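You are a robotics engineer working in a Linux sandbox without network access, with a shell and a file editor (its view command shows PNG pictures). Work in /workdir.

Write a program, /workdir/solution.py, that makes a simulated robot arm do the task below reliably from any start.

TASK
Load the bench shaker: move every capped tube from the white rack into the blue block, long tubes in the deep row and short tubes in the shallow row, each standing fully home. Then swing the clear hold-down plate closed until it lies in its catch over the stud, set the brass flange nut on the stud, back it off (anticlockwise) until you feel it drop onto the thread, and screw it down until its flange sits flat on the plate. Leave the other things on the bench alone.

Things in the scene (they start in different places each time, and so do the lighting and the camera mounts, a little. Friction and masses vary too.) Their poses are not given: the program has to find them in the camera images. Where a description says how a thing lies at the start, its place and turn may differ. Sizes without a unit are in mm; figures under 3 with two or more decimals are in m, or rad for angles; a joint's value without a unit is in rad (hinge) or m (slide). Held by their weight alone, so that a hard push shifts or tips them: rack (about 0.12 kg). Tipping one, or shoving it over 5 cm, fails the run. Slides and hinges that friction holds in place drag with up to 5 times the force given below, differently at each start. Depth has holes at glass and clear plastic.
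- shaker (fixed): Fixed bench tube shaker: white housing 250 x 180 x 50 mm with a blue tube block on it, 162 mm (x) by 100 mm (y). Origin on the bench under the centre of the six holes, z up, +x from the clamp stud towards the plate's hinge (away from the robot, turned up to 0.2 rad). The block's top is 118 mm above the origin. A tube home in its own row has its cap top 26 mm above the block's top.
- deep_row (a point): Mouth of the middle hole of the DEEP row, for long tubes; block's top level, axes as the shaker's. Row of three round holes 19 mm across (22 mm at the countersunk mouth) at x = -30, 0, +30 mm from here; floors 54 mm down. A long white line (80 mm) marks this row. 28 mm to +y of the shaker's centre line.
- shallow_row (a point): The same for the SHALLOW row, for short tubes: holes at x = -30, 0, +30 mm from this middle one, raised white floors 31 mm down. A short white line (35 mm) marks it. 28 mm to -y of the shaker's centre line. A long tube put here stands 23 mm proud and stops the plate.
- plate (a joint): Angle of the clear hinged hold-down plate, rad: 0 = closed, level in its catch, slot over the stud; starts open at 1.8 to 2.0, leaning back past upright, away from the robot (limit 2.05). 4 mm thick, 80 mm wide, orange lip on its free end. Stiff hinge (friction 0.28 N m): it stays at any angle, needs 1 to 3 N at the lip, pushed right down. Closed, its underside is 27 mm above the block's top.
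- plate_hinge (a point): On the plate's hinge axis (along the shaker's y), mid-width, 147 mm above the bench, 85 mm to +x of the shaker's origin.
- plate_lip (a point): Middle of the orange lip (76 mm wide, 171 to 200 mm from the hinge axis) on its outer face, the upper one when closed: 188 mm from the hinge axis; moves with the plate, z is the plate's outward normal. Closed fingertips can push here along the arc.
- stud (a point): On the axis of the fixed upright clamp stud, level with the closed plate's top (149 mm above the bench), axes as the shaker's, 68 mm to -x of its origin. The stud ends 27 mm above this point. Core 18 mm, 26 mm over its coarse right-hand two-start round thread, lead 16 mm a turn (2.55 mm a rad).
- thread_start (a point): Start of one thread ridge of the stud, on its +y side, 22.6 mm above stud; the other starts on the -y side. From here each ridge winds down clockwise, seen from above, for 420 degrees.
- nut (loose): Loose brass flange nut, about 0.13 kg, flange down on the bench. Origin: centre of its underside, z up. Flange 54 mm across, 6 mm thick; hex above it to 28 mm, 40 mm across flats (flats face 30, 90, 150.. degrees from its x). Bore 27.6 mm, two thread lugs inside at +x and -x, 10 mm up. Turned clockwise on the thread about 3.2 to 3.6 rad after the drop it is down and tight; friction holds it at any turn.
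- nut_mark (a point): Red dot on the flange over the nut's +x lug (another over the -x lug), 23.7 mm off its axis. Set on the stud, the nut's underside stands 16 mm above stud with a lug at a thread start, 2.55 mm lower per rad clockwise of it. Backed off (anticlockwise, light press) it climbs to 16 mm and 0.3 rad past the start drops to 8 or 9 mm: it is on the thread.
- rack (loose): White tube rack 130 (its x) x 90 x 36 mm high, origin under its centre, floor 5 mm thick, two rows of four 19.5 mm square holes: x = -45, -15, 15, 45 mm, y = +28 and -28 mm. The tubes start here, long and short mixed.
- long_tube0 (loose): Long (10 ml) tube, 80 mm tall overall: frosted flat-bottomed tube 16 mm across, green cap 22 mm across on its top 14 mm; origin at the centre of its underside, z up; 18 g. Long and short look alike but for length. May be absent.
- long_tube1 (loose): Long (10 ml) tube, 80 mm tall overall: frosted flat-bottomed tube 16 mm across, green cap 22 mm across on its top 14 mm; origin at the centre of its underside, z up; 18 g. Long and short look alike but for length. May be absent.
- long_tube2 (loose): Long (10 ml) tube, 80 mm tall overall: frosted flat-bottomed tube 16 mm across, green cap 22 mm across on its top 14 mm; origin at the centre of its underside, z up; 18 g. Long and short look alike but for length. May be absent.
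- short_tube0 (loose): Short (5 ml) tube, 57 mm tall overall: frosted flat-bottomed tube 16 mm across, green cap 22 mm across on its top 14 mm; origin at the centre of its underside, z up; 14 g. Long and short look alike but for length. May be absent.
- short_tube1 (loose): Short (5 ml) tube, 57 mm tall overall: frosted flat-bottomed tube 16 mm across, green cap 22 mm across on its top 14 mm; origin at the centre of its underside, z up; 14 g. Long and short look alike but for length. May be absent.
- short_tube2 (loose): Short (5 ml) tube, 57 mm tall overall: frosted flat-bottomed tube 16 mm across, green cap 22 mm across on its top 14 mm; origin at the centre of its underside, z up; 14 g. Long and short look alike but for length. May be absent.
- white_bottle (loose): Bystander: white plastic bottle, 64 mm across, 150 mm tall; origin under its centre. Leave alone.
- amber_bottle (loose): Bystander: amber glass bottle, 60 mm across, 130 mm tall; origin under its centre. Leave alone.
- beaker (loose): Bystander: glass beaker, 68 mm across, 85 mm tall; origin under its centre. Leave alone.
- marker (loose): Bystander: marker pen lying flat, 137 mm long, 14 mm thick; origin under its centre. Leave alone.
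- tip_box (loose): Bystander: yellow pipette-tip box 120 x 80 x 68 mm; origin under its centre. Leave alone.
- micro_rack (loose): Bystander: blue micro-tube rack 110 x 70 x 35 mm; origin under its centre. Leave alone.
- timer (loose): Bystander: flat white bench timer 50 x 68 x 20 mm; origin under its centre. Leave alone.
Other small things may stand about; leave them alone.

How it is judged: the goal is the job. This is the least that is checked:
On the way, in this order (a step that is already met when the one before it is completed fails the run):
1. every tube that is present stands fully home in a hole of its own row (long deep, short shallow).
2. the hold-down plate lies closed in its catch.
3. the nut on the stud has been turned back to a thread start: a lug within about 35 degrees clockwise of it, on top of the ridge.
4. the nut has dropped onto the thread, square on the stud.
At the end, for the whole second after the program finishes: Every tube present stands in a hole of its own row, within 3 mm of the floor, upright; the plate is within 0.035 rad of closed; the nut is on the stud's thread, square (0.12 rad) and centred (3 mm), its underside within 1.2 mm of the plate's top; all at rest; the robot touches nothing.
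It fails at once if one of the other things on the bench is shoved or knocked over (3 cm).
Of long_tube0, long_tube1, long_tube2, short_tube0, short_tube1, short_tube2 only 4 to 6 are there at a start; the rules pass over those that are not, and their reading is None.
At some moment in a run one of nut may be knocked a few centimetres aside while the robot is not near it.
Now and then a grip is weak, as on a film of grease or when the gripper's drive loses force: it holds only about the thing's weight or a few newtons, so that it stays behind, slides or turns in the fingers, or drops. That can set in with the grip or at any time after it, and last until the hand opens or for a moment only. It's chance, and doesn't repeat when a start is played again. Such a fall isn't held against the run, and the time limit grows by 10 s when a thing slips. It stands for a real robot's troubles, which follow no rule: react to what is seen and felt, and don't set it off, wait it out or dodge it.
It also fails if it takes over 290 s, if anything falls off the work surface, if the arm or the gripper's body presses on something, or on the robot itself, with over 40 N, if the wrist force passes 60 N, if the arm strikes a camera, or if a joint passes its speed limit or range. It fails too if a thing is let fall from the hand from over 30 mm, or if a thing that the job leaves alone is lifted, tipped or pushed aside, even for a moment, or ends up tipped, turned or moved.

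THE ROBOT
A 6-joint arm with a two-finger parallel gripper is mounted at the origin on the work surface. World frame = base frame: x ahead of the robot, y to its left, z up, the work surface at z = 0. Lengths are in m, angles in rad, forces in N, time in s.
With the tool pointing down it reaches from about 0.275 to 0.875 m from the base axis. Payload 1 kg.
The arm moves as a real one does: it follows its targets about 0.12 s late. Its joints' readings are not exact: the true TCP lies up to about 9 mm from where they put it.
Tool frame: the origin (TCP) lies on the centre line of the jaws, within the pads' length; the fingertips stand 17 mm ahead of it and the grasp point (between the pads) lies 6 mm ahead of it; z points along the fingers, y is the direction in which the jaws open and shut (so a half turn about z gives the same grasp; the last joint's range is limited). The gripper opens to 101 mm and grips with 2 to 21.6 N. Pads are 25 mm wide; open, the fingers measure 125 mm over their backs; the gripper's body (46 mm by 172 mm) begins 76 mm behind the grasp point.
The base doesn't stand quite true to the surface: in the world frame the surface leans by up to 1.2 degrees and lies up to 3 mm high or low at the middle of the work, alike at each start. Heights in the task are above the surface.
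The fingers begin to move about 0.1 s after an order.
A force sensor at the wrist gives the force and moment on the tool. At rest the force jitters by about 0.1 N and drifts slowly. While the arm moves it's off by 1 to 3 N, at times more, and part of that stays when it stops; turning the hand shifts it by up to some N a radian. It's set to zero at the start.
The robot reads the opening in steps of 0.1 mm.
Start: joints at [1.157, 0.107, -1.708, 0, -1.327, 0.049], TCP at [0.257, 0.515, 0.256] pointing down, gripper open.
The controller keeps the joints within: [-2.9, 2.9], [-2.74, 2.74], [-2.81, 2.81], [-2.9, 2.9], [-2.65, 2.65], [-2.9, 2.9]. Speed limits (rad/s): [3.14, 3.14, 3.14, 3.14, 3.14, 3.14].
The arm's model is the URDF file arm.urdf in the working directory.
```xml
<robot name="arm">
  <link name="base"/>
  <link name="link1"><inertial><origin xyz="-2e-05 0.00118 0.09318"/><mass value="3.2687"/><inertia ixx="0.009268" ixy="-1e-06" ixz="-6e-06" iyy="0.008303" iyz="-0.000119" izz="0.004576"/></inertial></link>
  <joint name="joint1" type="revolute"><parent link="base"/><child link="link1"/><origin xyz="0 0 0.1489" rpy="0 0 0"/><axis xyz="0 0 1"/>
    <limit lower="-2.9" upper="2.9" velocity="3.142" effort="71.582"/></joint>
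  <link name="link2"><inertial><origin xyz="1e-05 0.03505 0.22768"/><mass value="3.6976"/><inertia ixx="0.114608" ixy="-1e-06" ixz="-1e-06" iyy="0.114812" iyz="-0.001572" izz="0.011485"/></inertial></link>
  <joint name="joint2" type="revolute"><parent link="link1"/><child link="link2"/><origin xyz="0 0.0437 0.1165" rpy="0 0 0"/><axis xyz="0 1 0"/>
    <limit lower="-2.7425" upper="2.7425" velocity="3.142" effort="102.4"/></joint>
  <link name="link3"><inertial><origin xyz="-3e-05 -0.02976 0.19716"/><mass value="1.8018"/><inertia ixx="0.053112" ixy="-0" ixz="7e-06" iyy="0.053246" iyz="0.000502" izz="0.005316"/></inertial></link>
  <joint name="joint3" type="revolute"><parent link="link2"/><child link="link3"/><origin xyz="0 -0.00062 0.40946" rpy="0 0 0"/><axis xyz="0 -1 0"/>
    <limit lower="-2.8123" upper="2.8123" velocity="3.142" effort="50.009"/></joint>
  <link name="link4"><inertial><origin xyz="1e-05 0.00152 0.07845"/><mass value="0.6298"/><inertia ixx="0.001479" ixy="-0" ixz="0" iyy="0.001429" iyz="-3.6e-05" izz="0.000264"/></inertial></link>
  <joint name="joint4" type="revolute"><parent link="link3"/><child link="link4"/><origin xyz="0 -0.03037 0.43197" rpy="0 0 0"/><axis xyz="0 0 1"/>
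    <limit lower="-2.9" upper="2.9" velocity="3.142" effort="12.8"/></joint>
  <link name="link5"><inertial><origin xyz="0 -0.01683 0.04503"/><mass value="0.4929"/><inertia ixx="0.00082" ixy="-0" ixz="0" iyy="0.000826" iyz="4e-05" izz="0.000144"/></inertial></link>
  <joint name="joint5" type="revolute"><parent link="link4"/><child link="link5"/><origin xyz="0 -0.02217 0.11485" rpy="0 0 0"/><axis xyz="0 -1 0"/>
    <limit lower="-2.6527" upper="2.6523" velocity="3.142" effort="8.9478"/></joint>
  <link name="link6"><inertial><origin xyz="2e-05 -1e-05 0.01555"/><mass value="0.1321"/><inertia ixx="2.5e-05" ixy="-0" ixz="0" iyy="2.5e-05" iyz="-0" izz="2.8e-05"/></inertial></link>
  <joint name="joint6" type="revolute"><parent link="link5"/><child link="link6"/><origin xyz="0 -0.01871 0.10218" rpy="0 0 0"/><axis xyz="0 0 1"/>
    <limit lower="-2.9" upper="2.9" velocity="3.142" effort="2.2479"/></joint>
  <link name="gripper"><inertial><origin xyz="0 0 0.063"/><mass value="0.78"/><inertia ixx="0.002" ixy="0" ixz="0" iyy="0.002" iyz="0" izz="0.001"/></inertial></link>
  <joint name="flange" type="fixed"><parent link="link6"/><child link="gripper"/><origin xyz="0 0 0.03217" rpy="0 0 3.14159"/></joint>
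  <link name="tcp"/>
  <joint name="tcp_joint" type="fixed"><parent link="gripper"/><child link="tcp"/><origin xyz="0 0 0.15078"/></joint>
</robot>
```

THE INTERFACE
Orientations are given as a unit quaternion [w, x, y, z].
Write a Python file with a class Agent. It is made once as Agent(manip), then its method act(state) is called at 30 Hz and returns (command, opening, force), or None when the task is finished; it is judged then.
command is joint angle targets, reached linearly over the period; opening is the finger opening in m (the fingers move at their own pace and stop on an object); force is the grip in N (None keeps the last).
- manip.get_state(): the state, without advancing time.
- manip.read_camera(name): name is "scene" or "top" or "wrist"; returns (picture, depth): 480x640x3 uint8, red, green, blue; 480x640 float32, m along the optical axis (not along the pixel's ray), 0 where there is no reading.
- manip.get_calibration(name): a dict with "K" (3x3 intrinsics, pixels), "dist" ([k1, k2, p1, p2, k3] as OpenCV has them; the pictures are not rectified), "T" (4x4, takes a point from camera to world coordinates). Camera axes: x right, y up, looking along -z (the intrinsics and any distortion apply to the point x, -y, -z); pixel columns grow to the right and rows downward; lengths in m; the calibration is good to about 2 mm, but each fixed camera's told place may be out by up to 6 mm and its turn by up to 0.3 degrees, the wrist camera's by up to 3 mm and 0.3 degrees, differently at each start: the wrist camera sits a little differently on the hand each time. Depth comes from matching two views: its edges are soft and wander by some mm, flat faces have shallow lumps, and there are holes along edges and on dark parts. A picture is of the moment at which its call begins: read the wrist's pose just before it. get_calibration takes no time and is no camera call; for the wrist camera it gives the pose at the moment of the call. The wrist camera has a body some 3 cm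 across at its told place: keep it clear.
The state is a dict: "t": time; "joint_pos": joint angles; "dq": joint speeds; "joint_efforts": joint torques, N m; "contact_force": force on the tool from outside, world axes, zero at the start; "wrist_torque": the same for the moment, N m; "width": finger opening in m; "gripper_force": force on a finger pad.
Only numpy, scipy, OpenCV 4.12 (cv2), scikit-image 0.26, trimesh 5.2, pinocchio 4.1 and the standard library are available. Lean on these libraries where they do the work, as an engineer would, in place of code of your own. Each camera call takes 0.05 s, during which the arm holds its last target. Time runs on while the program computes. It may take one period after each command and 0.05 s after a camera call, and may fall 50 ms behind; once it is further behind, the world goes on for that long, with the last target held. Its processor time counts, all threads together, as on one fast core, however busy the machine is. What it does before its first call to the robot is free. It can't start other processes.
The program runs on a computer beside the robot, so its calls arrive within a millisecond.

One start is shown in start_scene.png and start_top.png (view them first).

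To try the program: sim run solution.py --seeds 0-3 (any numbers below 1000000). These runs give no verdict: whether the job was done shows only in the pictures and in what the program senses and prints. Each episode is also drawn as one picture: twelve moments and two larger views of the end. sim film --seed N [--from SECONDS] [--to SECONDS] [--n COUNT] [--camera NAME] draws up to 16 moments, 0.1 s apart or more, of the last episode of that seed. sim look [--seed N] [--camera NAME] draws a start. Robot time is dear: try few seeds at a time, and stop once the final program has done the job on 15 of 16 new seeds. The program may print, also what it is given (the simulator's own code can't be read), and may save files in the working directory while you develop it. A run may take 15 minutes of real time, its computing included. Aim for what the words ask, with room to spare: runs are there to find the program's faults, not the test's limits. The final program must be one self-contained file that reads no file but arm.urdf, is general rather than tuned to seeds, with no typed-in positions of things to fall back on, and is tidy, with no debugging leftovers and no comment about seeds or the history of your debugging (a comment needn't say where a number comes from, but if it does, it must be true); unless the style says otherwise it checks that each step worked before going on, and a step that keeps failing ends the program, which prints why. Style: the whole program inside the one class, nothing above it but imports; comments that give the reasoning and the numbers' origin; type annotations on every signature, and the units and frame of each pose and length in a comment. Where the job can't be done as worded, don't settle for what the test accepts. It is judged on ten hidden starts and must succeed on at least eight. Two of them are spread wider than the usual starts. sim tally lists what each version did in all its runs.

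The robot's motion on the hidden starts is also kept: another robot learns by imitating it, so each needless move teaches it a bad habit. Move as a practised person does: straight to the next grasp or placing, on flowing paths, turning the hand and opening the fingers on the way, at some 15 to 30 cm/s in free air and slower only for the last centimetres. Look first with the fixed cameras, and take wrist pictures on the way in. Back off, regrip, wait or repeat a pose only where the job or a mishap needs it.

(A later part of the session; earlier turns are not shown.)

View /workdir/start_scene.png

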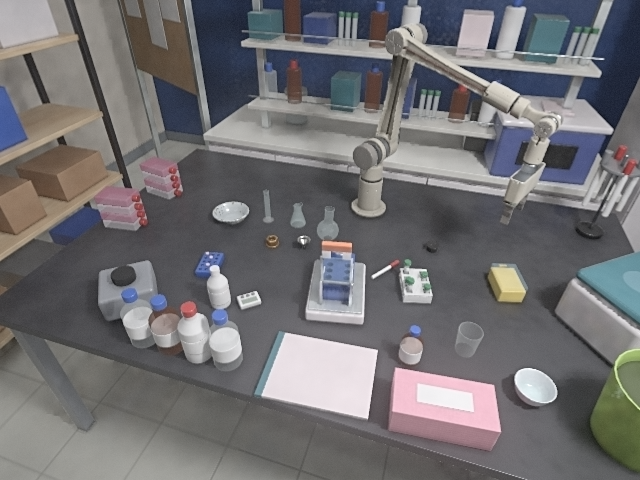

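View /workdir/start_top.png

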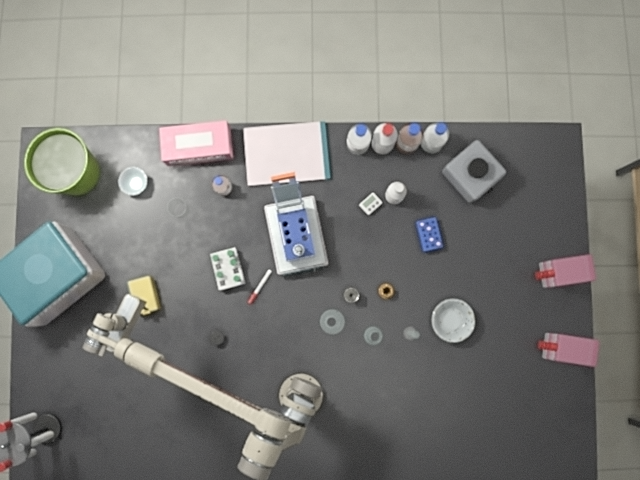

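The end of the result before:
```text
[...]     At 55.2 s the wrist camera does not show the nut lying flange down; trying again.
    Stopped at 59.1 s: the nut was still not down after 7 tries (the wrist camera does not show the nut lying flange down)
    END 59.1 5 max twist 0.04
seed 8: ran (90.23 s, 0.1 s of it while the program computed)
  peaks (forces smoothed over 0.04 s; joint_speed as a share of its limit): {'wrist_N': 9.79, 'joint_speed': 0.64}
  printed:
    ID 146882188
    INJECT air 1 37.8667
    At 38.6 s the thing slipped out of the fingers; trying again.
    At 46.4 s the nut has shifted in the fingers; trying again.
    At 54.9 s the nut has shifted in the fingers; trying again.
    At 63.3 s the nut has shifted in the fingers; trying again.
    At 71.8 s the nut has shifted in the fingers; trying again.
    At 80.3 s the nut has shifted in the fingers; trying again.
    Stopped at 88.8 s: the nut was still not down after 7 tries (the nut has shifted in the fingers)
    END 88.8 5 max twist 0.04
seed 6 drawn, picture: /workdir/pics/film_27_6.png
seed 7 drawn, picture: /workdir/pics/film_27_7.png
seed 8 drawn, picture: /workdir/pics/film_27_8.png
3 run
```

```bash
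cd /workdir; wc solution.py; sed -n 1,480p solution.py
```

```bash
cd /workdir; sed -n 481,900p solution.py
```

```bash
cd /workdir; sed -n '901,$p' solution.py
```

```text
 1381 10139 83281 solution.py
from collections import deque
from itertools import product
from types import SimpleNamespace
from typing import Any, Callable, Generator, Optional, Sequence

import cv2
import numpy as np
import pinocchio as pin
from scipy.optimize import least_squares


class Agent:
    """Loads the shaker's tubes, closes its plate and screws the nut down.

    The top camera tells roughly where things are. Everything that is touched is then measured with the
    wrist camera from close by, so the joints' reading error, the same for camera and fingers, drops out.
    The job is one generator that yields once a control period.

    Units are m, rad, N and s throughout. A *pose* is [x, y, z, yaw, tilt, lean_x, lean_y] in the world
    frame (as the joint readings give it): lean is the small turn that takes world z to the bench's normal,
    yaw the turn about that normal, and tilt (hand only) swings the fingers from straight down towards the
    pose's +x. The pose of a thing also serves as its frame, with z = 0 on the bench.
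    """

    Steps = Generator[None, None, Any]
    View = SimpleNamespace  # one picture with its points, see look()
    Tube = SimpleNamespace  # top: middle of the cap's top, m, world; length: m
    Plan = SimpleNamespace  # how to move a fallen tube, see plan_rescue()

    class Mishap(Exception):
        """A step went wrong; the message says how."""

    YAW, TILT, LEAN = 3, 4, slice(5, 7)

    # From the task text; m, shaker frame.
    BLOCK_TOP, CAP_HOME, ROW_Y = 0.118, 0.144, 0.028
    HOLE_X = (0.0, 0.030, -0.030)  # in filling order: the hole beside the stud only if it is needed
    HINGE = np.array([0.085, 0.0, 0.147])
    STUD = np.array([-0.068, 0.0, 0.149])
    THREAD_START = np.pi / 2  # rad about the stud from the shaker's x; the other start is opposite
    # From the task text; m.
    LONG, SHORT = 0.080, 0.057
    CAP_WIDTH, NUT_WIDTH, NUT_HEIGHT = 0.022, 0.040, 0.028
    THREAD_PITCH = 0.00255  # m per rad
    TIP = np.array([0.0, 0.0, 0.017])  # fingertips, tool frame

    # OpenCV HSV ranges, set wide around the values seen in the cameras.
    GREEN = ((50, 35, 20), (82, 255, 255))
    BLUE = ((104, 70, 40), (124, 255, 255))
    BRASS = ((13, 50, 40), (35, 255, 255))
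    ORANGE = ((3, 55, 60), (20, 255, 255))

    PERIOD = 1 / 30  # s
    FAST, NEAR, SLOW = 0.28, 0.12, 0.06  # m/s: free air, last centimetres, entering a hole
    TURN = 1.6  # rad/s, half the joints' limit
    # The camera stands 68 mm ahead of the fingers and would meet the open plate over the far holes.
    # This tilt (rad) draws it back 24 mm and still keeps the fingers off the stud at the near holes.
    TUBE_TILT = 0.17
    TUBE_OPENING = 0.038  # m: 8 mm each side of a cap, and the fingers' backs miss the other row
    SLACK = 0.009  # m more than a fallen tube's width that the fingers open, as it may lie in a narrow place
    NUT_OPENING = 0.060  # m: 7 mm each side of the hex's corners
    NUT_GRASP = 0.0265  # m, TCP above the nut's underside: the fingertips stay 3.5 mm off the flange
    FREE_FORCE = 15.0  # N that count as a bump in free air; the sensor's own error reaches about 7 N
    CELL = 0.0025  # m, grid of the height map, which covers world x 0..1 and y -0.8..0.8
    TRIES = 7  # a fallen tube can take four: the slip, laying it in the open, standing it up, the check

    def __init__(self, manip: Any) -> None:
        cv2.setNumThreads(1)
        self.model = pin.buildModelFromUrdf("arm.urdf")
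        self.data = self.model.createData()
        self.tcp_id = self.model.getFrameId("tcp")
        self.pixels = np.mgrid[:480, :640][::-1].transpose(1, 2, 0).astype(np.float32)
        self.rays: dict[str, np.ndarray] = {}  # per camera, each pixel's ray at unit depth, camera frame
        self.camera_shift = np.zeros(3)  # m, tool frame: true minus told place of the wrist camera

        # The hand as points, m, tool frame. The finger is the one at +y with the jaws shut. The other
        # parts are the body (with the fingers' carriages), the camera and the wrist, each 5 mm oversize.
        self.finger = np.vstack([self.box((-0.0125, 0.0, -0.02), (0.0125, 0.008, 0.017), 0.004),
                                 self.box((-0.0125, 0.002, -0.065), (0.0125, 0.012, -0.02), 0.006)])
        self.body = np.vstack([self.box((-0.028, -0.091, -0.13), (0.028, 0.091, -0.062), 0.009),
                               self.box((0.048, -0.036, -0.15), (0.088, 0.004, -0.11), 0.01),
                               self.box((-0.045, -0.045, -0.30), (0.045, 0.045, -0.13), 0.02)])

        self.manip = manip
        self.state = manip.get_state()
        self.joints = np.array(self.state["joint_pos"])
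        self.opening, self.grip = self.state["width"], 15.0

        # Motion: the lead pose runs along straight lines and the hand is sent its 0.4 s weighted
        # mean, which rounds the corners (by about 10 mm at full speed) and eases every start and stop.
        tool = self.tool()
        self.lead = np.r_[tool[:3, 3], np.arctan2(tool[0, 1], -tool[1, 1]), 0.0, 0.0, 0.0]
        self.window = np.hanning(14)[1:-1] / np.hanning(14).sum()
        self.trail = deque([self.lead] * len(self.window), maxlen=len(self.window))
        self.trim = np.zeros(3)  # m, world: added by force control
        self.centring = False  # give way to sideways force
        self.press: Optional[float] = None  # N to bear down with, in place of holding a height

        # Touch: (tool axes, force, moment about z) of each period, world axes, and the sensor's offsets.
        self.readings: list[tuple[np.ndarray, np.ndarray, float]] = []
        self.bias_tool, self.bias_world, self.bias_twist = np.zeros(3), np.zeros(3), 0.0
        self.force_limit = self.FREE_FORCE
        self.held_width = 0.0  # m; above zero while something is held, which is lost below this width

        # What is known of the scene; survey() gives the frames their first values.
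        self.bench, self.shaker, self.rack = np.zeros(7), np.zeros(7), np.zeros(7)
        self.top_view: Optional[Agent.View] = None
        self.rack_heights = np.zeros(0)  # height map around the rack
        self.shaker_measured = self.plate_closed = False
        self.holes_measured = False  # from close by, with the hand as it usually holds a tube
        self.waiting: list[Agent.Tube] = []
        self.homed: list[np.ndarray] = []  # cap tops, m, shaker frame
        # The thing in the hand: its cap top or underside (m, tool frame), the hand's tilt and sideways
        # lean that stand it upright, and for the nut the turn from the hand's x to a lug.
        self.held, self.held_tilt, self.held_roll, self.lug = np.zeros(3), 0.0, 0.0, 0.0
        self.steps = self.job()

    def act(self, state: dict) -> Optional[tuple[np.ndarray, float, float]]:
        self.state = state
        try:
            next(self.steps)
        except StopIteration:
            return None
        except self.Mishap as why:
            print(f"Stopped at {state['t']:.1f} s: {why}")
            return None
        self.trail.append(self.lead)
        pose = self.smoothed()
        pose[:3] += self.trim
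        most = 2.6 * self.PERIOD  # rad a period, below the 3.14 rad/s limit
        self.joints = self.joints + np.clip(self.solve(pose, self.joints) - self.joints, -most, most)
        return self.joints, self.opening, self.grip

    # ------------------------------------------------------------------ geometry

    def axes(self, pose: np.ndarray) -> np.ndarray:
        """Axes of a pose taken as a frame (z up from the bench), as columns in the world frame."""
        return pin.exp3(np.r_[pose[self.LEAN], 0.0]) @ pin.rpy.rpyToMatrix(0.0, 0.0, pose[self.YAW])

    def hand_axes(self, pose: np.ndarray) -> np.ndarray:
        """Tool axes of a hand pose, as columns in the world frame."""
        return self.axes(pose) @ pin.rpy.rpyToMatrix(np.pi, -pose[self.TILT], 0.0)

    def at(self, frame: np.ndarray, offset: Sequence[float], turn: float = 0.0, tilt: float = 0.0) -> np.ndarray:
        """World pose at an offset (m) and a turn (rad) given in the frame."""
        return np.r_[frame[:3] + self.axes(frame) @ offset, frame[self.YAW] + turn, tilt, frame[self.LEAN]]

    def local(self, frame: np.ndarray, points: np.ndarray) -> np.ndarray:
        """World points (m) in the frame."""
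        return (points - frame[:3]) @ self.axes(frame)

    def holding(self, pose: np.ndarray, point: np.ndarray) -> np.ndarray:
        """Hand pose, turned as given, that brings a point of the tool frame (m) to the pose's place."""
        return np.r_[pose[:3] - self.hand_axes(pose) @ point, pose[3:]]

    def raised(self, pose: np.ndarray, by: float) -> np.ndarray:
        """The pose moved up the bench's normal (m)."""
        return self.at(pose, (0.0, 0.0, by), tilt=pose[self.TILT])

    def lifted(self, pose: np.ndarray, height: float) -> np.ndarray:
        """The pose raised to at least this height above the bench (m)."""
        return self.raised(pose, max(0.0, height - self.local(self.shaker, pose[:3])[2]))

    @staticmethod
    def wrap(angle: float, period: float, around: float = 0.0) -> float:
        """The angle plus whole periods, as near as possible to `around` (rad)."""
        return around + (angle - around + period / 2) % period - period / 2

    @staticmethod
    def box(low: Sequence[float], high: Sequence[float], step: float) -> np.ndarray:
        """Lattice of points filling a box (m, any frame), at most a step apart."""
        sides = [np.linspace(a, b, int(np.ceil((b - a) / step)) + 1) for a, b in zip(low, high)]
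        return np.stack(np.meshgrid(*sides), -1).reshape(-1, 3)

    def tool(self, joints: Optional[np.ndarray] = None) -> np.ndarray:
        """Tool-to-world transform at the given joints, by default the measured ones."""
        pin.framesForwardKinematics(self.model, self.data, self.state["joint_pos"] if joints is None else joints)
        return self.data.oMf[self.tcp_id].homogeneous.copy()

    def solve(self, pose: np.ndarray, joints: np.ndarray) -> np.ndarray:
        """Joints for a hand pose, by damped Newton steps from nearby joints."""
        goal = self.hand_axes(pose)
        for _ in range(3):
            tool = self.tool(joints)
            error = np.r_[pose[:3] - tool[:3, 3], pin.log3(goal @ tool[:3, :3].T)]
            jac = pin.computeFrameJacobian(self.model, self.data, joints, self.tcp_id, pin.LOCAL_WORLD_ALIGNED)
            joints = joints + jac.T @ np.linalg.solve(jac @ jac.T + 1e-4 * np.eye(6), error)
        return np.clip(joints, self.model.lowerPositionLimit + 0.03, self.model.upperPositionLimit - 0.03)

    # ------------------------------------------------------------------ motion and touch

    def smoothed(self) -> np.ndarray:
        """The hand pose being commanded, before force control's trim."""
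        return self.window @ np.array(self.trail)

    def tick(self) -> Steps:
        """Let one period pass, watching for a lost grip or a bump, and run the force control."""
        yield
        tool = self.tool()
        self.readings.append((tool[:3, :3], self.state["contact_force"], self.state["wrist_torque"][2]))
        force = self.force()
        if self.state["width"] < self.held_width:
            self.held_width = 0.0
            raise self.Mishap("the thing slipped out of the fingers")
        if np.linalg.norm(force) > self.force_limit:
            self.halt()
            raise self.Mishap(f"the hand met {np.linalg.norm(force):.0f} N in its way")
        if self.centring:
            # 0.8 mm/s a newton, beyond the 1 N that the sensor's error may account for.
            self.trim[:2] += 0.0008 * np.clip(force[:2] - np.clip(force[:2], -1.0, 1.0), -8.0, 8.0) * self.PERIOD
        if self.press is not None:
            # The joints' servos integrate their error, so a target a little under the measured height
            # builds force up and a target at that height keeps it. 0.5 mm a newton settles in 0.5 s.
            self.trim[2] = tool[2, 3] - self.smoothed()[2] + 0.0005 * np.clip(force[2] - self.press, -5.0, 5.0)

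    def move(self, goal: np.ndarray, speed: float, turn: float = TURN,
             until: Optional[Callable[[], bool]] = None) -> Steps:
        """Run the lead to a hand pose (m/s, rad/s); True if `until` came true first.

        The hand is about 0.35 s behind when this returns, so the next move flows on from this one.
        """
        while until is None or not until():
            gap = goal - self.lead
            left = max(np.linalg.norm(gap[:3]) / speed, np.abs(gap[3:]).max() / turn)  # s
            if left < 0.3 * self.PERIOD:
                self.lead = goal.copy()
                return False
            self.lead = self.lead + gap * min(1.0, self.PERIOD / left)
            yield from self.tick()
        return True

    def wait(self, done: Callable[[], bool], limit: float) -> Steps:
        """Wait at most `limit` s for a condition; returns whether it holds."""
        end = self.state["t"] + limit
        while not done() and self.state["t"] < end:
            yield from self.tick()
        return done()

    def settle(self, within: float) -> Steps:
        """Wait until the hand has come this near (m) to the lead."""
        yield from self.wait(lambda: np.linalg.norm(self.tool()[:3, 3] - self.lead[:3] - self.trim) < within, 0.8)

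    def halt(self) -> None:
        """Stop where the hand now is, and end any force control."""
        tool = self.tool()
        self.lead = self.smoothed()
        jaws = tool[:3, 1] @ self.axes(self.lead)
        self.lead[self.YAW] += np.arctan2(jaws[0], -jaws[1])
        self.lead[:3], self.trim = tool[:3, 3], np.zeros(3)
        self.centring, self.press = False, None
        self.trail.extend([self.lead] * len(self.trail))

    def back_away(self, why: Exception, by: float) -> Steps:
        """After a mishap: say so, and rise (m) from where the hand is, out of whatever it touched."""
        print(f"At {self.state['t']:.1f} s {why}; trying again.")
        self.force_limit = 45.0
        yield from self.move(self.lifted(self.lead, self.local(self.shaker, self.tool()[:3, 3])[2] + by), self.NEAR)
        yield from self.settle(0.003)
        self.tare()
        self.force_limit = self.FREE_FORCE

    def force(self) -> np.ndarray:
        """Outside force on the tool since the last tare; N, world axes."""
        return np.mean([force - axes @ self.bias_tool for axes, force, _ in self.readings[-2:]], 0) - self.bias_world

    def twist(self) -> float:
        """Outside moment about world z since the last tare; N m, anticlockwise positive."""
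        return np.mean([twist for _, _, twist in self.readings[-2:]]) - self.bias_twist

    def tare(self) -> None:
        """Take the last 0.2 s, in which nothing was touched, as zero force."""
        self.bias_world = np.mean([force - axes @ self.bias_tool for axes, force, _ in self.readings[-6:]], 0)
        self.bias_twist = np.mean([twist for _, _, twist in self.readings[-6:]])

    def learn_force_bias(self) -> None:
        """Fit the part of the sensor's offset that turns with the hand to the run so far, then tare."""
        axes = np.array([reading[0] for reading in self.readings[::3]])
        force = np.array([reading[1] for reading in self.readings[::3]])
        free = np.linalg.norm(force - np.median(force, 0), axis=1) < 6.0
        axes, force = axes[free] - axes[free].mean(0), force[free] - force[free].mean(0)
        self.bias_tool = np.r_[np.linalg.lstsq(axes[:, :2, :2].reshape(-1, 2), force[:, :2].ravel())[0], 0.0]
        self.tare()

    def clasp(self, width: float, grip: float) -> Steps:
        """Shut the fingers (N) on a thing of known width (m) and check that they stop on it."""
        self.opening, self.grip = 0.0, grip
        yield from self.wait(lambda: self.state["width"] < width + 0.002 and self.state["gripper_force"] > grip / 2, 0.7)
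        if abs(self.state["width"] - width) > 0.004:
            raise self.Mishap(f"the fingers shut to {self.state['width'] * 1e3:.0f} mm, not {width * 1e3:.0f} mm")
        self.held_width, self.held_roll = width - 0.004, 0.0

    def release(self, opening: float) -> Steps:
        """Open the fingers to this width (m); returns as soon as they are off the thing."""
        free = min(self.state["width"] + 0.005, opening - 0.001)
        self.held_width, self.opening = 0.0, opening
        yield from self.wait(lambda: self.state["width"] > free, 0.8)

    # ------------------------------------------------------------------ pictures

    def look(self, camera: str = "wrist") -> View:
        """A picture: colours, and for each pixel its ray and its point (m, world), valid where it has depth."""
        tool = self.tool(self.manip.get_state()["joint_pos"])
        calibration = self.manip.get_calibration(camera)
        picture, depth = self.manip.read_camera(camera)
        if camera not in self.rays:
            flat = cv2.undistortPoints(self.pixels.reshape(-1, 1, 2), calibration["K"], calibration["dist"])
            self.rays[camera] = np.dstack([flat.reshape(480, 640, 2) * [1, -1], -np.ones((480, 640))]).astype(np.float32)
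        eye = calibration["T"][:3, 3] + (tool[:3, :3] @ self.camera_shift if camera == "wrist" else 0.0)
        rays = cv2.transform(self.rays[camera], calibration["T"][:3, :3])
        depth = cv2.medianBlur(depth, 5)
        return SimpleNamespace(hsv=cv2.cvtColor(picture, cv2.COLOR_RGB2HSV), depth=depth, valid=depth > 0, rays=rays,
                               points=rays * depth[..., None] + eye.astype(np.float32), eye=eye, tool=tool)

    def cloud(self, view: View, frame: np.ndarray) -> np.ndarray:
        """Every pixel's point in the frame (m)."""
        back = self.axes(frame).T
        return cv2.transform(view.points, np.c_[back, -back @ frame[:3]])

    def project(self, view: View, pixels: Any, frame: np.ndarray, height: float) -> np.ndarray:
        """x, y (m, frame) at which the pixels' rays reach a height: sharper than their depth at edges."""
        eye, rays = self.local(frame, view.eye), view.rays[pixels] @ self.axes(frame)
        return (eye[:2] + rays[:, :2] * (height - eye[2]) / rays[:, 2:]).astype(np.float32)

    @staticmethod
    def coloured(view: View, colour: tuple) -> np.ndarray:
        """Mask of the pixels in an HSV range that have depth."""
        return (cv2.inRange(view.hsv, *colour) > 0) & view.valid

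    @staticmethod
    def grown(mask: np.ndarray, size: int) -> np.ndarray:
        """The mask dilated by a square of this many pixels."""
        return cv2.dilate(mask.astype(np.uint8), np.ones((size, size), np.uint8)) > 0

    @staticmethod
    def blobs(mask: np.ndarray, least: int) -> list[tuple[np.ndarray, np.ndarray]]:
        """Rows and columns of each connected part of at least this many pixels, largest first."""
        _, labels, stats, _ = cv2.connectedComponentsWithStats(mask.astype(np.uint8))
        found = []
        for label in np.argsort(-stats[:, cv2.CC_STAT_AREA]):
            left, top, wide, high, area = stats[label]
            if label and area >= least:
                rows, columns = np.nonzero(labels[top:top + high, left:left + wide] == label)
                found.append((rows + top, columns + left))
        return found

    @staticmethod
    def disc(points: np.ndarray) -> tuple[np.ndarray, float, float]:
        """Centre, radius (m) and filled share of its circle, for the convex hull of flat points."""
        if len(points) < 3:
            return np.zeros(2), 0.0, 0.0
        hull = cv2.convexHull((1e3 * points).astype(np.float32))
        moments, (_, radius) = cv2.moments(hull), cv2.minEnclosingCircle(hull)
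        area = max(moments["m00"], 1e-6)
        return np.array([moments["m10"], moments["m01"]]) / area / 1e3, radius / 1e3, area / (np.pi * radius ** 2 + 1e-6)

    @staticmethod
    def top_level(heights: np.ndarray) -> float:
        """Height (m) of a thing's top face, from the heights of its pixels; the 100 highest may be noise."""
        return float(np.median(heights[np.abs(heights - np.sort(heights)[-100]) < 0.003]))

    @staticmethod
    def in_reach(points: np.ndarray) -> np.ndarray:
        """Which points (m, world) lie ahead of the robot and within its reach."""
        return (points[..., 0] > 0.15) & (np.hypot(points[..., 0], points[..., 1]) < 0.85)

    def levelled(self, frame: np.ndarray, points: np.ndarray, height: float,
                 bands: Sequence[float] = (0.01, 0.003, 0.002)) -> np.ndarray:
        """The frame raised and leant so that the main plane of the points (m, world) lies at this height.

        Each pass fits the points within one of the narrowing bands (m).
        """
        for band in bands:
            seen = self.local(frame, points) - [0.0, 0.0, height]
            seen = seen[np.abs(seen[:, 2]) < 0.03]
            if len(seen) < 100:
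                break
            seen = seen[np.abs(seen[:, 2] - np.median(seen[:, 2])) < band]
            slope_x, slope_y, rise = np.linalg.lstsq(np.c_[seen[:, :2], np.ones(len(seen))], seen[:, 2])[0]
            frame = self.at(frame, (0.0, 0.0, rise))
            frame[self.LEAN] += (self.axes(frame) @ [slope_y, -slope_x, 0.0])[:2]
        return frame

    @staticmethod
    def fit_outline(points: np.ndarray, distance: Callable[[np.ndarray], np.ndarray], start: Sequence[float],
                    scales: Sequence[float]) -> tuple[np.ndarray, np.ndarray]:
        """Fit (x, y, yaw) of an outline, given by its signed distance, to flat points (m).

        Outliers are discounted at each of the scales (m) in turn. Also returns the points within 1 mm
        of the outline, in the outline's frame.
        """
        def moved(place: np.ndarray, some: np.ndarray) -> np.ndarray:
            cos, sin = np.cos(place[2]), np.sin(place[2])
            return (some - place[:2]) @ [[cos, -sin], [sin, cos]]

        few, place = points[::len(points) // 600 + 1], np.array(start, float)
        for scale in scales:
            place = least_squares(lambda p: 1e3 * distance(moved(p, few)), place, loss="cauchy", f_scale=1e3 * scale,
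                                  x_scale=[1e-3, 1e-3, 0.03], max_nfev=12, ftol=1e-4).x
        fitted = moved(place, points)
        return place, fitted[np.abs(distance(fitted)) < 0.001]

    # ------------------------------------------------------------------ finding things

    def calibrate_wrist_camera(self) -> None:
        """Find how the wrist camera sits from where it sees the open fingers.

        The pads' faces lie evenly about tool y = 0. The fingers' front faces are at x = 12.1 mm and the
        step behind the pads at z = -10.5 mm, both measured with this camera over several mountings.
        """
        view = self.look()
        x, y, z = ((view.points[view.valid & (view.depth < 0.2)] - view.tool[:3, 3]) @ view.tool[:3, :3]).T
        pads = (np.abs(x) < 0.006) & (np.abs(z - 0.002) < 0.006)
        left, right = np.median(y[pads & (y > 0)]), np.median(y[pads & (y < 0)])
        behind = np.abs(y - (left + right) / 2) - (left - right) / 2  # m behind a pad's face
        front = np.median(x[(np.abs(behind - 0.0045) < 0.0015) & (np.abs(z - 0.002) < 0.008) & (x > 0.005)])
        step = np.median(z[(np.abs(behind - 0.0013) < 0.0005) & (np.abs(x) < 0.006) & (np.abs(z + 0.010) < 0.007)])
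        shift = np.array([0.0121 - front, -(left + right) / 2, -0.0105 - step])
        self.camera_shift = np.where(np.abs(shift) < 0.005, shift, 0.0)  # the mount is never out by more

    def survey(self) -> None:
        """Rough frames of the bench, the shaker and the rack from the top camera (good to about 20 mm)."""
        view = self.top_view = self.look("top")
        points = view.points[::4, ::4]
        self.bench = self.levelled(self.bench, points[self.in_reach(points)], 0.0, (0.03, 0.015, 0.012))
        # Height tells the block from the blue micro-tube rack, and size from the blue bottle caps.
        high = np.abs(self.cloud(view, self.bench)[..., 2] - self.BLOCK_TOP) < 0.035
        blue = self.blobs(self.coloured(view, self.BLUE) & high & self.in_reach(view.points), 30)
        if not blue or len(blue[0][0]) < 200:
            raise self.Mishap("the top camera does not show the shaker's blue block")
        parts = [self.project(view, blob, self.bench, self.BLOCK_TOP) for blob in blue]
        block = np.vstack([part for part in parts if np.linalg.norm(part.mean(0) - parts[0].mean(0)) < 0.10])
        centre, _, degrees = cv2.minAreaRect(block)
        middle = self.at(self.bench, (*centre, 0.0), self.wrap(np.radians(degrees), np.pi / 2))
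        self.shaker = self.at(middle, (0.011, 0.0, 0.0))  # the block was measured to span x = -92..70 mm
        caps = self.caps_from_top(view)
        if not len(caps):
            raise self.Mishap("the top camera shows no green cap")
        together = np.linalg.norm(caps[:, None] - caps, axis=2) < 0.12  # the rack's far holes are 106 mm apart
        caps = caps[together[together.sum(1).argmax()]]
        self.rack = self.at(self.bench, caps.mean(0) * [1, 1, 0], self.grid_yaw(caps))

    def caps_from_top(self, view: View) -> np.ndarray:
        """Places (m, bench frame) of the cap-sized green spots in a top picture, at the racked caps' height."""
        green = self.coloured(view, self.GREEN) & self.in_reach(view.points) & (view.points[..., 2] < 0.2)
        green &= cv2.blur(view.hsv[..., 1], (3, 3)) > 35
        spots = [self.project(view, blob, self.bench, 0.07).mean(0) for blob in self.blobs(green, 8)
                 if len(blob[0]) < 150 and 56 < np.median(view.hsv[blob][:, 0]) < 77]
        return np.array([(*spot, 0.07) for spot in spots]).reshape(-1, 3)

    @staticmethod
    def grid_yaw(caps: np.ndarray) -> float:
        """Turn (rad) of the rack's hole pattern that best explains the caps (m); the smaller turn on a tie."""
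        holes = np.array([x + 1j * y for x in (-0.045, -0.015, 0.015, 0.045) for y in (-0.028, 0.028)])
        yaws = np.arange(-1.57, 1.57, 0.01)
        turned = (caps[:, 0] + 1j * caps[:, 1]) * np.exp(-1j * yaws)[:, None]
        placed = (turned - turned[:, :1])[:, None] + holes[:, None]  # the first cap in each hole in turn
        misses = placed - holes[np.abs(placed[..., None] - holes).argmin(-1)]
        return yaws[(misses.std(-1).min(-1) + 0.001 * np.abs(yaws)).argmin()]

    def upright_caps(self, view: View) -> list[np.ndarray]:
        """Middles (m, world) of the level cap tops that a wrist picture shows whole."""
        caps = []
        for rows, columns in self.blobs(self.coloured(view, self.GREEN) & (view.hsv[..., 1] > 50), 200):
            heights = self.local(self.rack, view.points[rows, columns])[:, 2]
            while len(heights) > 200:  # a tall cap may overlap a short one in the picture: peel from the top
                top = self.top_level(heights)
                face = np.abs(heights - top) < 0.0025
                centre, radius, filled = self.disc(self.project(view, (rows[face], columns[face]), self.rack, top))
                if 0.0095 < radius < 0.013 and filled > 0.78:
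                    caps.append(self.at(self.rack, (*centre, top))[:3])
                lower = heights < top - 0.016
                rows, columns, heights = rows[lower], columns[lower], heights[lower]
        return caps

    def note_rack(self, view: View) -> None:
        """Bring the list of waiting tubes up to date with a wrist picture of the rack."""
        for top in self.upright_caps(view):
            x, y, height = self.local(self.rack, top)
            length = self.LONG if height > 0.0735 else self.SHORT  # racked caps stand at 85 or 62 mm
            if np.hypot(x, y) > 0.11 or abs(height - 0.005 - length) > 0.005:
```

```text
                continue
            known = [tube for tube in self.waiting if np.linalg.norm(tube.top - top) < 0.015]
            if known:
                known[0].top = top
            else:
                self.waiting.append(SimpleNamespace(top=top, length=length))

    def measure_shaker(self, view: View, by_depth: bool = False) -> bool:
        """Refit the shaker's frame to the block's top in a wrist picture; False if too little of it shows.

        Its white lines are the sharpest marks. They can be hidden or spoilt by glare, so `by_depth` checks
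        them against the softer depth edges of the block and its holes, which then have the last word.
        """
        cloud = self.cloud(view, self.shaker)
        near = view.valid & (np.abs(cloud[..., 0] + 0.011) < 0.11) & (np.abs(cloud[..., 1]) < 0.085)
        inner = ~self.grown(~(near & (np.abs(cloud[..., 2] - self.BLOCK_TOP) < 0.02)), 7)
        if inner.sum() < 3000:
            return False
        frame = self.levelled(self.shaker, view.points[inner][::7], self.BLOCK_TOP, (0.004, 0.0015))
        above = self.cloud(view, frame)[..., 2] - self.BLOCK_TOP
        flush = near & (np.abs(above) < 0.003)
        place = self.fit_lines(view, frame, flush)
        if by_depth:
            rims = self.fit_rims(view, frame, flush, view.valid & (above < -0.003), view.valid & (above > 0.003))
            if rims is not None and (place is None or (np.abs(place - rims) > [0.002, 0.002, 0.02]).any()):
                place = rims
        allowed = [0.008, 0.008, 0.025] if by_depth else [0.002, 0.002, 0.01]  # the shaker does not move
        if place is None or (self.shaker_measured and (np.abs(place) > allowed).any()):
            return False
        self.shaker, self.shaker_measured = self.at(frame, (*place[:2], 0.0), place[2]), True
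        return True

    def fit_lines(self, view: View, frame: np.ndarray, flush: np.ndarray) -> Optional[np.ndarray]:
        """The shaker's x, y (m) and yaw in the frame, from the white lines among the block top's pixels."""
        def distance(points: np.ndarray) -> np.ndarray:
            # The lines were measured 4 mm wide at y = +-44.5 mm; edge pixels lie 0.2 mm inside them.
            along = np.abs(points[:, 0]) - np.where(points[:, 1] > 0, 0.040, 0.0175)
            return np.maximum(along, np.abs(np.abs(points[:, 1]) - 0.0445) - 0.002) + 0.0002

        white = flush & (view.hsv[..., 1] < 0.5 * np.median(view.hsv[..., 1][flush]))
        white = self.grown(~self.grown(~white, 3), 3)  # drops glints and slivers
        # Only edges against blue count: those against a cap or a finger are not the lines' own.
        edge = white & self.grown(self.coloured(view, self.BLUE) & flush, 5) & self.grown(~white, 3)
        edge = self.project(view, edge, frame, self.BLOCK_TOP)
        edge = edge[(np.abs(edge[:, 0]) < 0.07) & (np.abs(np.abs(edge[:, 1]) - 0.0445) < 0.032)]
        if len(edge) < 150:
            return None
        start = (0.0, np.median(edge[:, 1] - 0.0445 * np.sign(edge[:, 1])), 0.0)
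        place, good = self.fit_outline(edge, distance, start, (0.006, 0.0006))
        long, short = [np.ptp(line[:, 0]) if len(line) else 0.0 for line in (good[good[:, 1] > 0], good[good[:, 1] < 0])]
        whole = long > 0.078 or (short > 0.033 and long > 0.03)  # x is only fixed by a line seen end to end
        return place if whole and len(good) > 0.6 * len(edge) else None

    def fit_rims(self, view: View, frame: np.ndarray, flush: np.ndarray, lower: np.ndarray,
                 higher: np.ndarray) -> Optional[np.ndarray]:
        """The shaker's x, y (m) and yaw in the frame, from where the block's top drops to lower pixels."""
        holes = np.array([x + 1j * y for x in self.HOLE_X for y in (-self.ROW_Y, self.ROW_Y)])

        def distance(points: np.ndarray) -> np.ndarray:
            outside = np.maximum(np.abs(points[:, 0] + 0.011) - 0.081, np.abs(points[:, 1]) - 0.05)
            return np.maximum(outside, 0.0098 - np.abs((points @ [1, 1j])[:, None] - holes).min(1))

        edge = view.points[flush & self.grown(lower, 3) & ~self.grown(higher, 13)]
        edge = self.local(frame, edge)[:, :2]
        if len(edge) < 300:
            return None
        starts = self.box((-0.024, -0.024, 0.0), (0.024, 0.024, 0.0), 0.004)  # the holes repeat, so search first
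        start = min(starts, key=lambda s: np.minimum(np.abs(distance(edge[::8] - s[:2])), 0.004).sum())
        place, good = self.fit_outline(edge, distance, start, (0.003, 0.001))
        in_holes = (np.abs(good[:, 0]) < 0.042) & (np.abs(good[:, 1]) < 0.04)
        return place if len(good) > 0.55 * len(edge) and in_holes.sum() > 80 else None

    def measure_held_tube(self, view: View) -> None:
        """Measure the held cap's top and, from its slant, how the tube hangs; a hidden cap changes nothing."""
        points = (view.points[self.coloured(view, self.GREEN)] - view.tool[:3, 3]) @ view.tool[:3, :3]
        points = points[(np.abs(points[:, 1]) < 0.013) & (np.abs(points[:, 0]) < 0.028) & (np.abs(points[:, 2]) < 0.025)]
        if len(points) < 1500 or self.held_tilt < -0.3:  # tilted back, the camera sees the top edge on
            return
        pitch = self.held_tilt
        for _ in range(4):
            axes = pin.rpy.rpyToMatrix(0.0, -pitch, 0.0)  # the tube's, z down its length, in the tool frame
            seen = points @ axes
            face = seen[np.abs(seen[:, 2] - np.percentile(seen[:, 2], 25)) < 0.0025]
            centre, radius, filled = self.disc(face[:, :2])
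            middle = face[np.linalg.norm(face[:, :2] - centre, axis=1) < 0.008]
            if len(middle) < 300:
                return
            forward, sideways, top = np.linalg.lstsq(np.c_[middle[:, :2] - centre, np.ones(len(middle))], middle[:, 2])[0]
            pitch += forward
        if radius < 0.014 and filled > 0.65 and abs(pitch - self.held_tilt) < 0.5 and abs(sideways) < 0.15:
            self.held, self.held_tilt, self.held_roll = axes @ np.r_[centre, top], pitch, -sideways

    def plate_angle(self, view: View) -> Optional[float]:
        """The plate's angle (rad) from its orange lip, or None if the lip is not in the picture."""
        lip = self.local(self.shaker, view.points[self.coloured(view, self.ORANGE)]) - self.HINGE
        on_arc = np.abs(np.hypot(lip[:, 0], lip[:, 2]) - 0.188) < 0.018
        lip = lip[on_arc & (np.abs(lip[:, 1]) < 0.042) & (lip[:, 2] > -0.01)]
        # The lip's face is 2 mm off the plate's middle, which is 0.011 rad at the lip's radius.
        return float(np.median(np.arctan2(lip[:, 2], -lip[:, 0]))) - 0.011 if len(lip) > 100 else None

    def nut_from_top(self) -> np.ndarray:
        """Rough frame of the nut: the flange-sized patch of the top picture with most brass in it."""
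        view = self.look("top")
        heights = self.cloud(view, self.bench)[..., 2]
        brass = self.coloured(view, self.BRASS) & self.in_reach(view.points) & (heights < 0.2)
        brass &= view.hsv[..., 0] < 23  # the tip box is yellower
        patches = []
        for blob in self.blobs(self.grown(brass, 3), 40):
            centre, radius, filled = self.disc(self.project(view, blob, self.bench, np.median(heights[blob])))
            if 0.02 < radius < 0.04 and filled > 0.5:
                patches.append((brass[blob].sum(), *centre))
        if not patches:
            raise self.Mishap("the top camera does not show the brass nut")
        return self.at(self.bench, (*max(patches)[1:], 0.0))

    def measure_nut(self, view: View, frame: np.ndarray, reach: float, marked: bool = True) -> Optional[np.ndarray]:
        """World pose of a flange-down nut within `reach` (m) of the frame's z axis, or None.

        The yaw is that of a lug, told by the red dots; with `marked` off, of the corner nearest the frame's x.
        """
        cloud = self.cloud(view, frame)
        brass = self.coloured(view, self.BRASS) & (np.hypot(cloud[..., 0], cloud[..., 1]) < reach)
        if brass.sum() < 500:
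            return None
        top = self.top_level(cloud[brass][:, 2])
        face = brass & (np.abs(cloud[..., 2] - top) < 0.002)
        ring = self.project(view, max(self.blobs(face, 1), key=lambda blob: len(blob[0])), frame, top)
        centre, radius, filled = self.disc(ring)
        if not 0.020 < radius < 0.0255 or filled < 0.7:  # a hexagon of 23 mm to its corners fills 0.83
            return None
        hull = cv2.convexHull(ring)[:, 0]
        rim = np.vstack([np.linspace(a, b, int(np.linalg.norm(b - a) / 0.001) + 1, endpoint=False)
                         for a, b in zip(hull, np.roll(hull, 1, 0))])
        flats = np.array([np.cos(np.radians([30, 90, 150])), np.sin(np.radians([30, 90, 150]))])
        corner = np.angle((((ring - centre) @ [1, 1j]) ** 6).sum()) / 6
        # Soft depth edges take about 0.5 mm off the 20 mm to a flat.
        (x, y, yaw), _ = self.fit_outline(rim, lambda p: np.abs(p @ flats).max(1) - 0.0195, (*centre, corner), (0.001,))
        yaw = self.wrap(yaw, np.pi / 3)
        if marked:
            # A dot is a few pixels wide and its colour blurs into the brass, so the three pairs of corners
            # are compared: the marked pair has clearly the reddest pixels on the flange beside it.
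            flange = (view.hsv[..., 1] > 55) & (np.hypot(cloud[..., 0] - x, cloud[..., 1] - y) < 0.035)
            spots = (self.project(view, flange, frame, top - 0.022) - [x, y]) @ [1, 1j]
            hues = self.wrap(view.hsv[flange][:, 0].astype(float), 180.0)
            corners = yaw + np.arange(3) * np.pi / 3
            beside = [np.minimum(np.abs(spots - dot), np.abs(spots + dot)) < 0.003 for dot in 0.0237 * np.exp(1j * corners)]
            reddest = np.array([np.sort(np.r_[hues[pixels], np.full(6, 30.0)])[:6].mean() for pixels in beside])
            if np.sort(reddest)[1] - reddest.min() < 3.0:
                return None
            yaw = corners[reddest.argmin()]
        return self.at(frame, (x, y, top - self.NUT_HEIGHT), yaw)

    def measure_stray(self, view: View, length: float) -> Optional[tuple[np.ndarray, np.ndarray]]:
        """Cap top (m) and unit axis towards the foot, world frame, of a tube that is where none should be."""
        known = [tube.top for tube in self.waiting] + [self.at(self.shaker, cap)[:3] for cap in self.homed]
        up = self.axes(self.shaker)[:, 2]
        for top in self.upright_caps(view):
            if all(np.linalg.norm(top - other) > 0.012 for other in known):
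                return top, -up
        green = self.coloured(view, self.GREEN) & (view.hsv[..., 1] > 50)
        new = green.copy()
        for top in known:
            new[green] &= np.linalg.norm(view.points[green] - top + 0.007 * up, axis=1) > 0.017
        patches = [view.points[blob] for blob in self.blobs(new & self.in_reach(view.points), 150)]
        patches = [patch for patch in patches if np.linalg.norm(patch.std(0)) < 0.014]
        if not patches:
            return None
        cap = patches[0][::3]
        sight = (cap.mean(0) - view.eye) / np.linalg.norm(cap.mean(0) - view.eye)
        middle = cap.mean(0) + 0.008 * sight
        # The frosted body has no depth but the label next to the cap has: find the direction in which points
        # lie on the near side of a 16 mm cylinder and not just inside or outside it, with no depth at its foot.
        near = view.points[view.valid & ~green]
        near = near[np.linalg.norm(near - middle, axis=1) < 0.035][::4]
        blind = view.rays[~self.grown(view.valid, 3)]
        blind = blind[np.linalg.norm(np.cross(blind, sight), axis=1) < 0.5][::4]
        blind = blind / np.linalg.norm(blind, axis=1, keepdims=True)

        def direction(turn: float, rise: float) -> np.ndarray:
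            return np.array([np.cos(turn) * np.cos(rise), np.sin(turn) * np.cos(rise), np.sin(rise)])

        def about(points: np.ndarray, origin: np.ndarray, axis: np.ndarray) -> tuple[np.ndarray, np.ndarray]:
            along = (points - origin) @ axis
            return along, points - origin - along[:, None] * axis

        def on_label(origin: np.ndarray, axis: np.ndarray) -> tuple[np.ndarray, float]:
            along, out = about(near, origin, axis)
            off = np.where(along > 0.011, np.linalg.norm(out, axis=1) - 0.008, 1.0)
            facing = out @ sight < -0.003
            label = facing & (np.abs(off) < 0.002)
            wrong = (off < -0.003) | (facing & (np.abs(off - 0.005) < 0.002))
            foot = origin + (length - 0.015) * axis - view.eye
            clear = (blind @ foot > np.sqrt(foot @ foot - 0.003 ** 2)).any()
            return label, (label.sum() - 2 * wrong.sum()) * (1.0 if clear else 0.3)

        def misfit(guess: np.ndarray, label: np.ndarray) -> np.ndarray:
            axis = direction(*guess[3:])
            along, out = about(cap, guess[:3], axis)
            on_cap = np.maximum(np.linalg.norm(out, axis=1) - 0.0106, np.abs(along) - 0.007)
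            ends = np.percentile(along, [1, 99]).sum() / 2
            on_body = np.linalg.norm(about(label, guess[:3], axis)[1], axis=1) - 0.008
            return 1e3 * np.r_[on_cap, on_body, 3 * ends]

        angles = max(product(np.arange(-np.pi, np.pi, 0.1), np.arange(-1.25, 0.8, 0.12)),
                     key=lambda pair: on_label(middle, direction(*pair))[1])
        guess = np.r_[middle, angles]
        for _ in range(2):
            label = near[on_label(guess[:3], direction(*guess[3:]))[0]]
            if len(label) < 15:
                return None
            guess = least_squares(misfit, guess, args=(label,), loss="cauchy", f_scale=0.6,
                                  x_scale=[1e-3] * 3 + [0.03] * 2, max_nfev=25).x
        return guess[:3] - 0.007 * direction(*guess[3:]), direction(*guess[3:])

    # ------------------------------------------------------------------ room for the hand

    def cells(self, points: np.ndarray) -> tuple[np.ndarray, np.ndarray]:
        """Height-map indices of points (m, world)."""
        index = np.clip((points[:, :2] + [0.0, 0.8]) / self.CELL, 0, [399, 639]).astype(int)
        return index[:, 0], index[:, 1]

    def height_map(self, view: View, targets: Sequence[np.ndarray], radius: float) -> np.ndarray:
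        """World z (m) of what stands on the bench, less the thing to be taken: points (m, world) and a radius.

        It comes from the wrist picture, and beyond that from the first top picture. Cells of which nothing
        is known hold -1.
        """
        def piled(points: np.ndarray) -> np.ndarray:
            heights = np.full((400, 640), -1.0, np.float32)
            np.maximum.at(heights, self.cells(points), points[:, 2].astype(np.float32))
            return heights

        top = self.top_view
        far = top.points[top.valid & (np.abs(top.points[..., 2] - 0.125) < 0.08)]  # lower is noise, higher the arm
        # Glassware shows as wide holes in the depth; take it to be as tall as the tallest bystander.
        glass = self.project(top, ~self.grown(top.valid, 5), self.bench, 0.07)
        far = np.vstack([far, np.c_[glass, np.full(len(glass), 0.15)] @ self.axes(self.bench).T + self.bench[:3]])
        x, y, _ = self.local(self.shaker, far).T
        far = cv2.dilate(piled(far[(np.abs(y) > 0.11) | (np.abs(x - 0.03) > 0.19)]), np.ones((5, 5), np.uint8))

        fingers = self.grown(view.valid & (view.depth < 0.17), 17)  # with the stray depths along their edges
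        seen = view.points[::2, ::2][(view.valid & ~fingers)[::2, ::2]]
        near = piled(seen)
        heights = np.where(near > -1.0, near, far)
        for point in targets:  # a target lies about 12 mm above what it rests on
            patch = point + self.box((-radius, -radius, 0.0), (radius, radius, 0.0), 0.002)
            patch = self.cells(patch[np.linalg.norm(patch - point, axis=1) < radius])
            heights[patch] = np.where(heights[patch] < point[2] + 0.018, point[2] - 0.012, heights[patch])

        # The shaker is known better than it is seen, and its plate is clear.
        plate = self.box((-0.2, -0.045, 0.004), (0.0, 0.045, 0.004), 0.002)
        parts = [self.box((-0.092, -0.05, self.BLOCK_TOP), (0.09, 0.05, self.BLOCK_TOP), 0.002),
                 self.STUD + self.box((-0.013, -0.013, 0.027), (0.013, 0.013, 0.027), 0.002)]
        parts += [cap + self.box((-0.009, -0.009, 0.0), (0.009, 0.009, 0.0), 0.002) for cap in self.homed]
        parts += [self.HINGE + plate @ pin.rpy.rpyToMatrix(0.0, angle, 0.0).T
                  for angle in ((0.0,) if self.plate_closed else (1.75, 2.05))]
        return np.maximum(heights, piled(np.vstack(parts) @ self.axes(self.shaker).T + self.shaker[:3]))

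    def clearance(self, pose: np.ndarray, opening: Optional[float], heights: np.ndarray) -> float:
        """Least height (m) of the hand above the height map at a pose; with no opening (m), fingers left out."""
        points = self.body
        if opening is not None:
            finger = self.finger + [0.0, opening / 2, 0.0]
            points = np.vstack([finger, finger * [1, -1, 1], points])
        points = points @ self.hand_axes(pose).T + pose[:3]
        return float((points[:, 2] - heights[self.cells(points)]).min())

    def passable(self, route: Sequence[np.ndarray], opening: float, heights: np.ndarray) -> bool:
        """Whether the arm can run through these hand poses, clear of things, limits and wrist flips."""
        joints = self.joints
        for start, end in zip([self.lead, *route], route):
            count = int(max(np.linalg.norm(end[:3] - start[:3]) / 0.02, np.abs(end - start)[3:].max() / 0.08)) + 2
            for pose in np.linspace(start, end, count)[1:]:
                before, joints = joints, self.solve(pose, joints)
                strained = np.abs(joints[[3, 5]]).max() > 2.8 or abs(joints[4]) > 2.3 or joints[2] > -0.45
                if strained or np.abs(joints - before).max() > 0.22 or self.clearance(pose, opening, heights) < 0.0:
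                    return False
        return True

    # ------------------------------------------------------------------ the job

    def job(self) -> Steps:
        """The whole task."""
        self.calibrate_wrist_camera()
        yield from self.tick()
        self.survey()
        yield from self.load_tubes()
        yield from self.close_plate()
        yield from self.fit_nut()

    # ------------------------------------------------------------------ tubes

    def load_tubes(self) -> Steps:
        """Move tubes, nearest first, until neither the wrist nor the top camera shows one in the rack."""
        for _ in range(self.TRIES):
            yield from self.inspect_rack()
            if not self.waiting and self.homed:
                return
            while self.waiting:
                nearest = np.argmin([np.linalg.norm(tube.top - self.lead[:3]) for tube in self.waiting])
                yield from self.load_tube(self.waiting[nearest])
            left = self.caps_from_top(self.look("top")) @ self.axes(self.bench).T + self.bench[:3]
            in_rack = np.linalg.norm(self.local(self.rack, left)[:, :2], axis=1) < 0.09
            if self.homed and not (in_rack & (self.local(self.shaker, left)[:, 1] > 0.08)).any():
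                return
        raise self.Mishap("the rack could not be emptied")

    def inspect_rack(self) -> Steps:
        """Fly in over the rack, fingers wide so that they hide no cap, and list its tubes on the way."""
        self.opening = 0.1
        yield from self.leave_block()
        yield from self.move(self.at(self.rack, (-0.02, 0.0, 0.19), tilt=self.TUBE_TILT), self.FAST)
        yield from self.settle(0.05)
        view = self.look()
        self.rack = self.levelled(self.rack, view.points[::6, ::6].reshape(-1, 3), 0.0)
        self.note_rack(view)
        if len(self.waiting) > 2:
            self.rack[self.YAW] += self.grid_yaw(self.local(self.rack, np.array([tube.top for tube in self.waiting])))
        self.opening = self.TUBE_OPENING
        self.rack_heights = self.height_map(view, [], 0.0)

    def leave_block(self) -> Steps:
        """If the hand is over the block, take it up and out sideways, between the stud and the open plate."""
        x, y, _ = self.local(self.shaker, self.lead[:3])
        if abs(y) < 0.085:
            yield from self.move(self.lifted(self.lead, 0.19), self.FAST * 0.8)
            yield from self.move(self.at(self.shaker, (x, 0.09, 0.19), tilt=self.TUBE_TILT), self.FAST)

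    def free_holes(self, tube: Tube) -> list[np.ndarray]:
        """Where the tube's cap top may end up (m, shaker frame): the empty holes of its own row."""
        holes = [np.array([x, self.ROW_Y if tube.length == self.LONG else -self.ROW_Y, self.CAP_HOME]) for x in self.HOLE_X]
        return [hole for hole in holes if all(np.linalg.norm(hole - cap) > 0.01 for cap in self.homed)]

    def note_home(self, tube: Tube, top: np.ndarray) -> bool:
        """Book the tube as done if its cap top (m, world) is that of a tube fully home in its own row."""
        seen = self.local(self.shaker, top)
        for hole in self.free_holes(tube):
            if np.linalg.norm(seen[:2] - hole[:2]) < 0.008 and abs(seen[2] - hole[2]) < 0.0025:
                self.homed.append(hole)
                return True
        return False

    def load_tube(self, tube: Tube) -> Steps:
        """Bring one tube home, from the rack or, after a slip, from wherever it came to rest."""
        if not self.free_holes(tube):
            raise self.Mishap("there are more tubes of one length than holes for them")
        count, why = len(self.homed), None
        for attempt in range(self.TRIES):
            try:
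                if why is not None:
                    if not self.held_width:
                        self.opening = max(self.TUBE_OPENING, self.state["width"])
                    yield from self.back_away(why, 0.03)
                    why = None
                if self.held_width:
                    self.holes_measured = False
                    yield from self.insert_tube(tube, self.hole_below(tube))
                elif attempt:
                    yield from self.retrieve_tube(tube)
                else:
                    yield from self.transfer_tube(tube)
            except self.Mishap as mishap:
                why = mishap
                self.waiting = [other for other in self.waiting if other is not tube]
            if len(self.homed) > count:
                return
        raise self.Mishap(f"a tube was still not home after {self.TRIES} tries ({why or 'it would not stay'})")

    def hole_below(self, tube: Tube) -> np.ndarray:
        """The free hole (m, shaker frame) that the held tube is over."""
        x, y, _ = self.local(self.shaker, self.lead[:3] + self.hand_axes(self.lead) @ self.held)
        for hole in self.free_holes(tube):
            if np.hypot(x - hole[0], y - hole[1]) < 0.014:
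                return hole
        raise self.Mishap("the held tube was stopped short of its hole")

    def cap_grasp(self, top: np.ndarray, yaw: float, tilt: float, held_tilt: float) -> tuple[np.ndarray, np.ndarray]:
        """Hand pose that takes a cap (top in m, world), and where that top then is (m, tool frame).

        The more the hand tilts, the nearer the pads' lowest corner the cap's middle sits: that corner stays
        8 mm above the rack or block under an upright tube, and 2.5 mm above the bench under a lying one.
        """
        middle = np.array([-0.009 * np.sin(tilt), 0.0, 0.008 + 0.005 * abs(np.sin(tilt))])
        held = middle - 0.007 * np.array([-np.sin(held_tilt), 0.0, np.cos(held_tilt)])
        return self.holding(np.r_[top, yaw, tilt, self.rack[self.LEAN]], held), held

    def carrying(self, top: Sequence[float], turn: float = 0.0) -> np.ndarray:
        """Hand pose that holds the tube upright with its cap top here (m and rad, shaker frame)."""
        pose = self.at(self.shaker, top, turn, self.held_tilt)
        pose[self.LEAN] += self.held_roll * self.axes(pose)[:2, 0]
        return self.holding(pose, self.held)

    def transfer_tube(self, tube: Tube) -> Steps:
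        """Take a tube out of the rack and put it home. The jaws shut across the rows, where there is room."""
        def grasp() -> np.ndarray:
            pose = self.cap_grasp(tube.top, self.rack[self.YAW], self.TUBE_TILT, self.TUBE_TILT)[0]
            # At a short tube the gripper's body is level with the amber bottle's cap: if that is near, grip higher.
            return self.raised(pose, np.clip(-self.clearance(pose, None, self.rack_heights), 0.0, 0.006))

        yield from self.leave_block()
        if np.linalg.norm(self.lead[:2] - tube.top[:2]) > 0.09:
            yield from self.move(self.lifted(grasp(), 0.165), self.FAST)  # fingertips above the 130 mm amber bottle
        yield from self.move(self.lifted(grasp(), 0.125), self.FAST * 0.7)  # and above the tall caps
        yield from self.move(self.raised(grasp(), 0.022), self.NEAR)
        self.note_rack(self.look())
        self.waiting = [other for other in self.waiting if other is not tube]
        yield from self.move(grasp(), self.NEAR)
        yield from self.settle(0.007)  # the fingers start 0.1 s late, by when the hand is there
        yield from self.clasp(self.CAP_WIDTH, 15.0)
        self.held, self.held_tilt = (tube.top - self.lead[:3]) @ self.hand_axes(self.lead), self.TUBE_TILT
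        yield from self.move(self.raised(self.lead, 0.02), self.NEAR)
        yield from self.move(self.raised(self.lead, 0.11), self.FAST)  # foot above the amber bottle
        # In from the side, square to the rows: past the stud and the plate, foot 20 mm above the homed caps.
        hole = self.free_holes(tube)[0]
        yield from self.move(self.carrying((hole[0], 0.09, 0.165 + tube.length)), self.FAST)
        yield from self.move(self.carrying((*hole[:2], 0.162 + tube.length)), self.FAST * 0.8)
        yield from self.insert_tube(tube, hole)

    def insert_tube(self, tube: Tube, hole: np.ndarray) -> Steps:
        """From above a hole (m, shaker frame), measure how the tube is held, lower it home and check it."""
```

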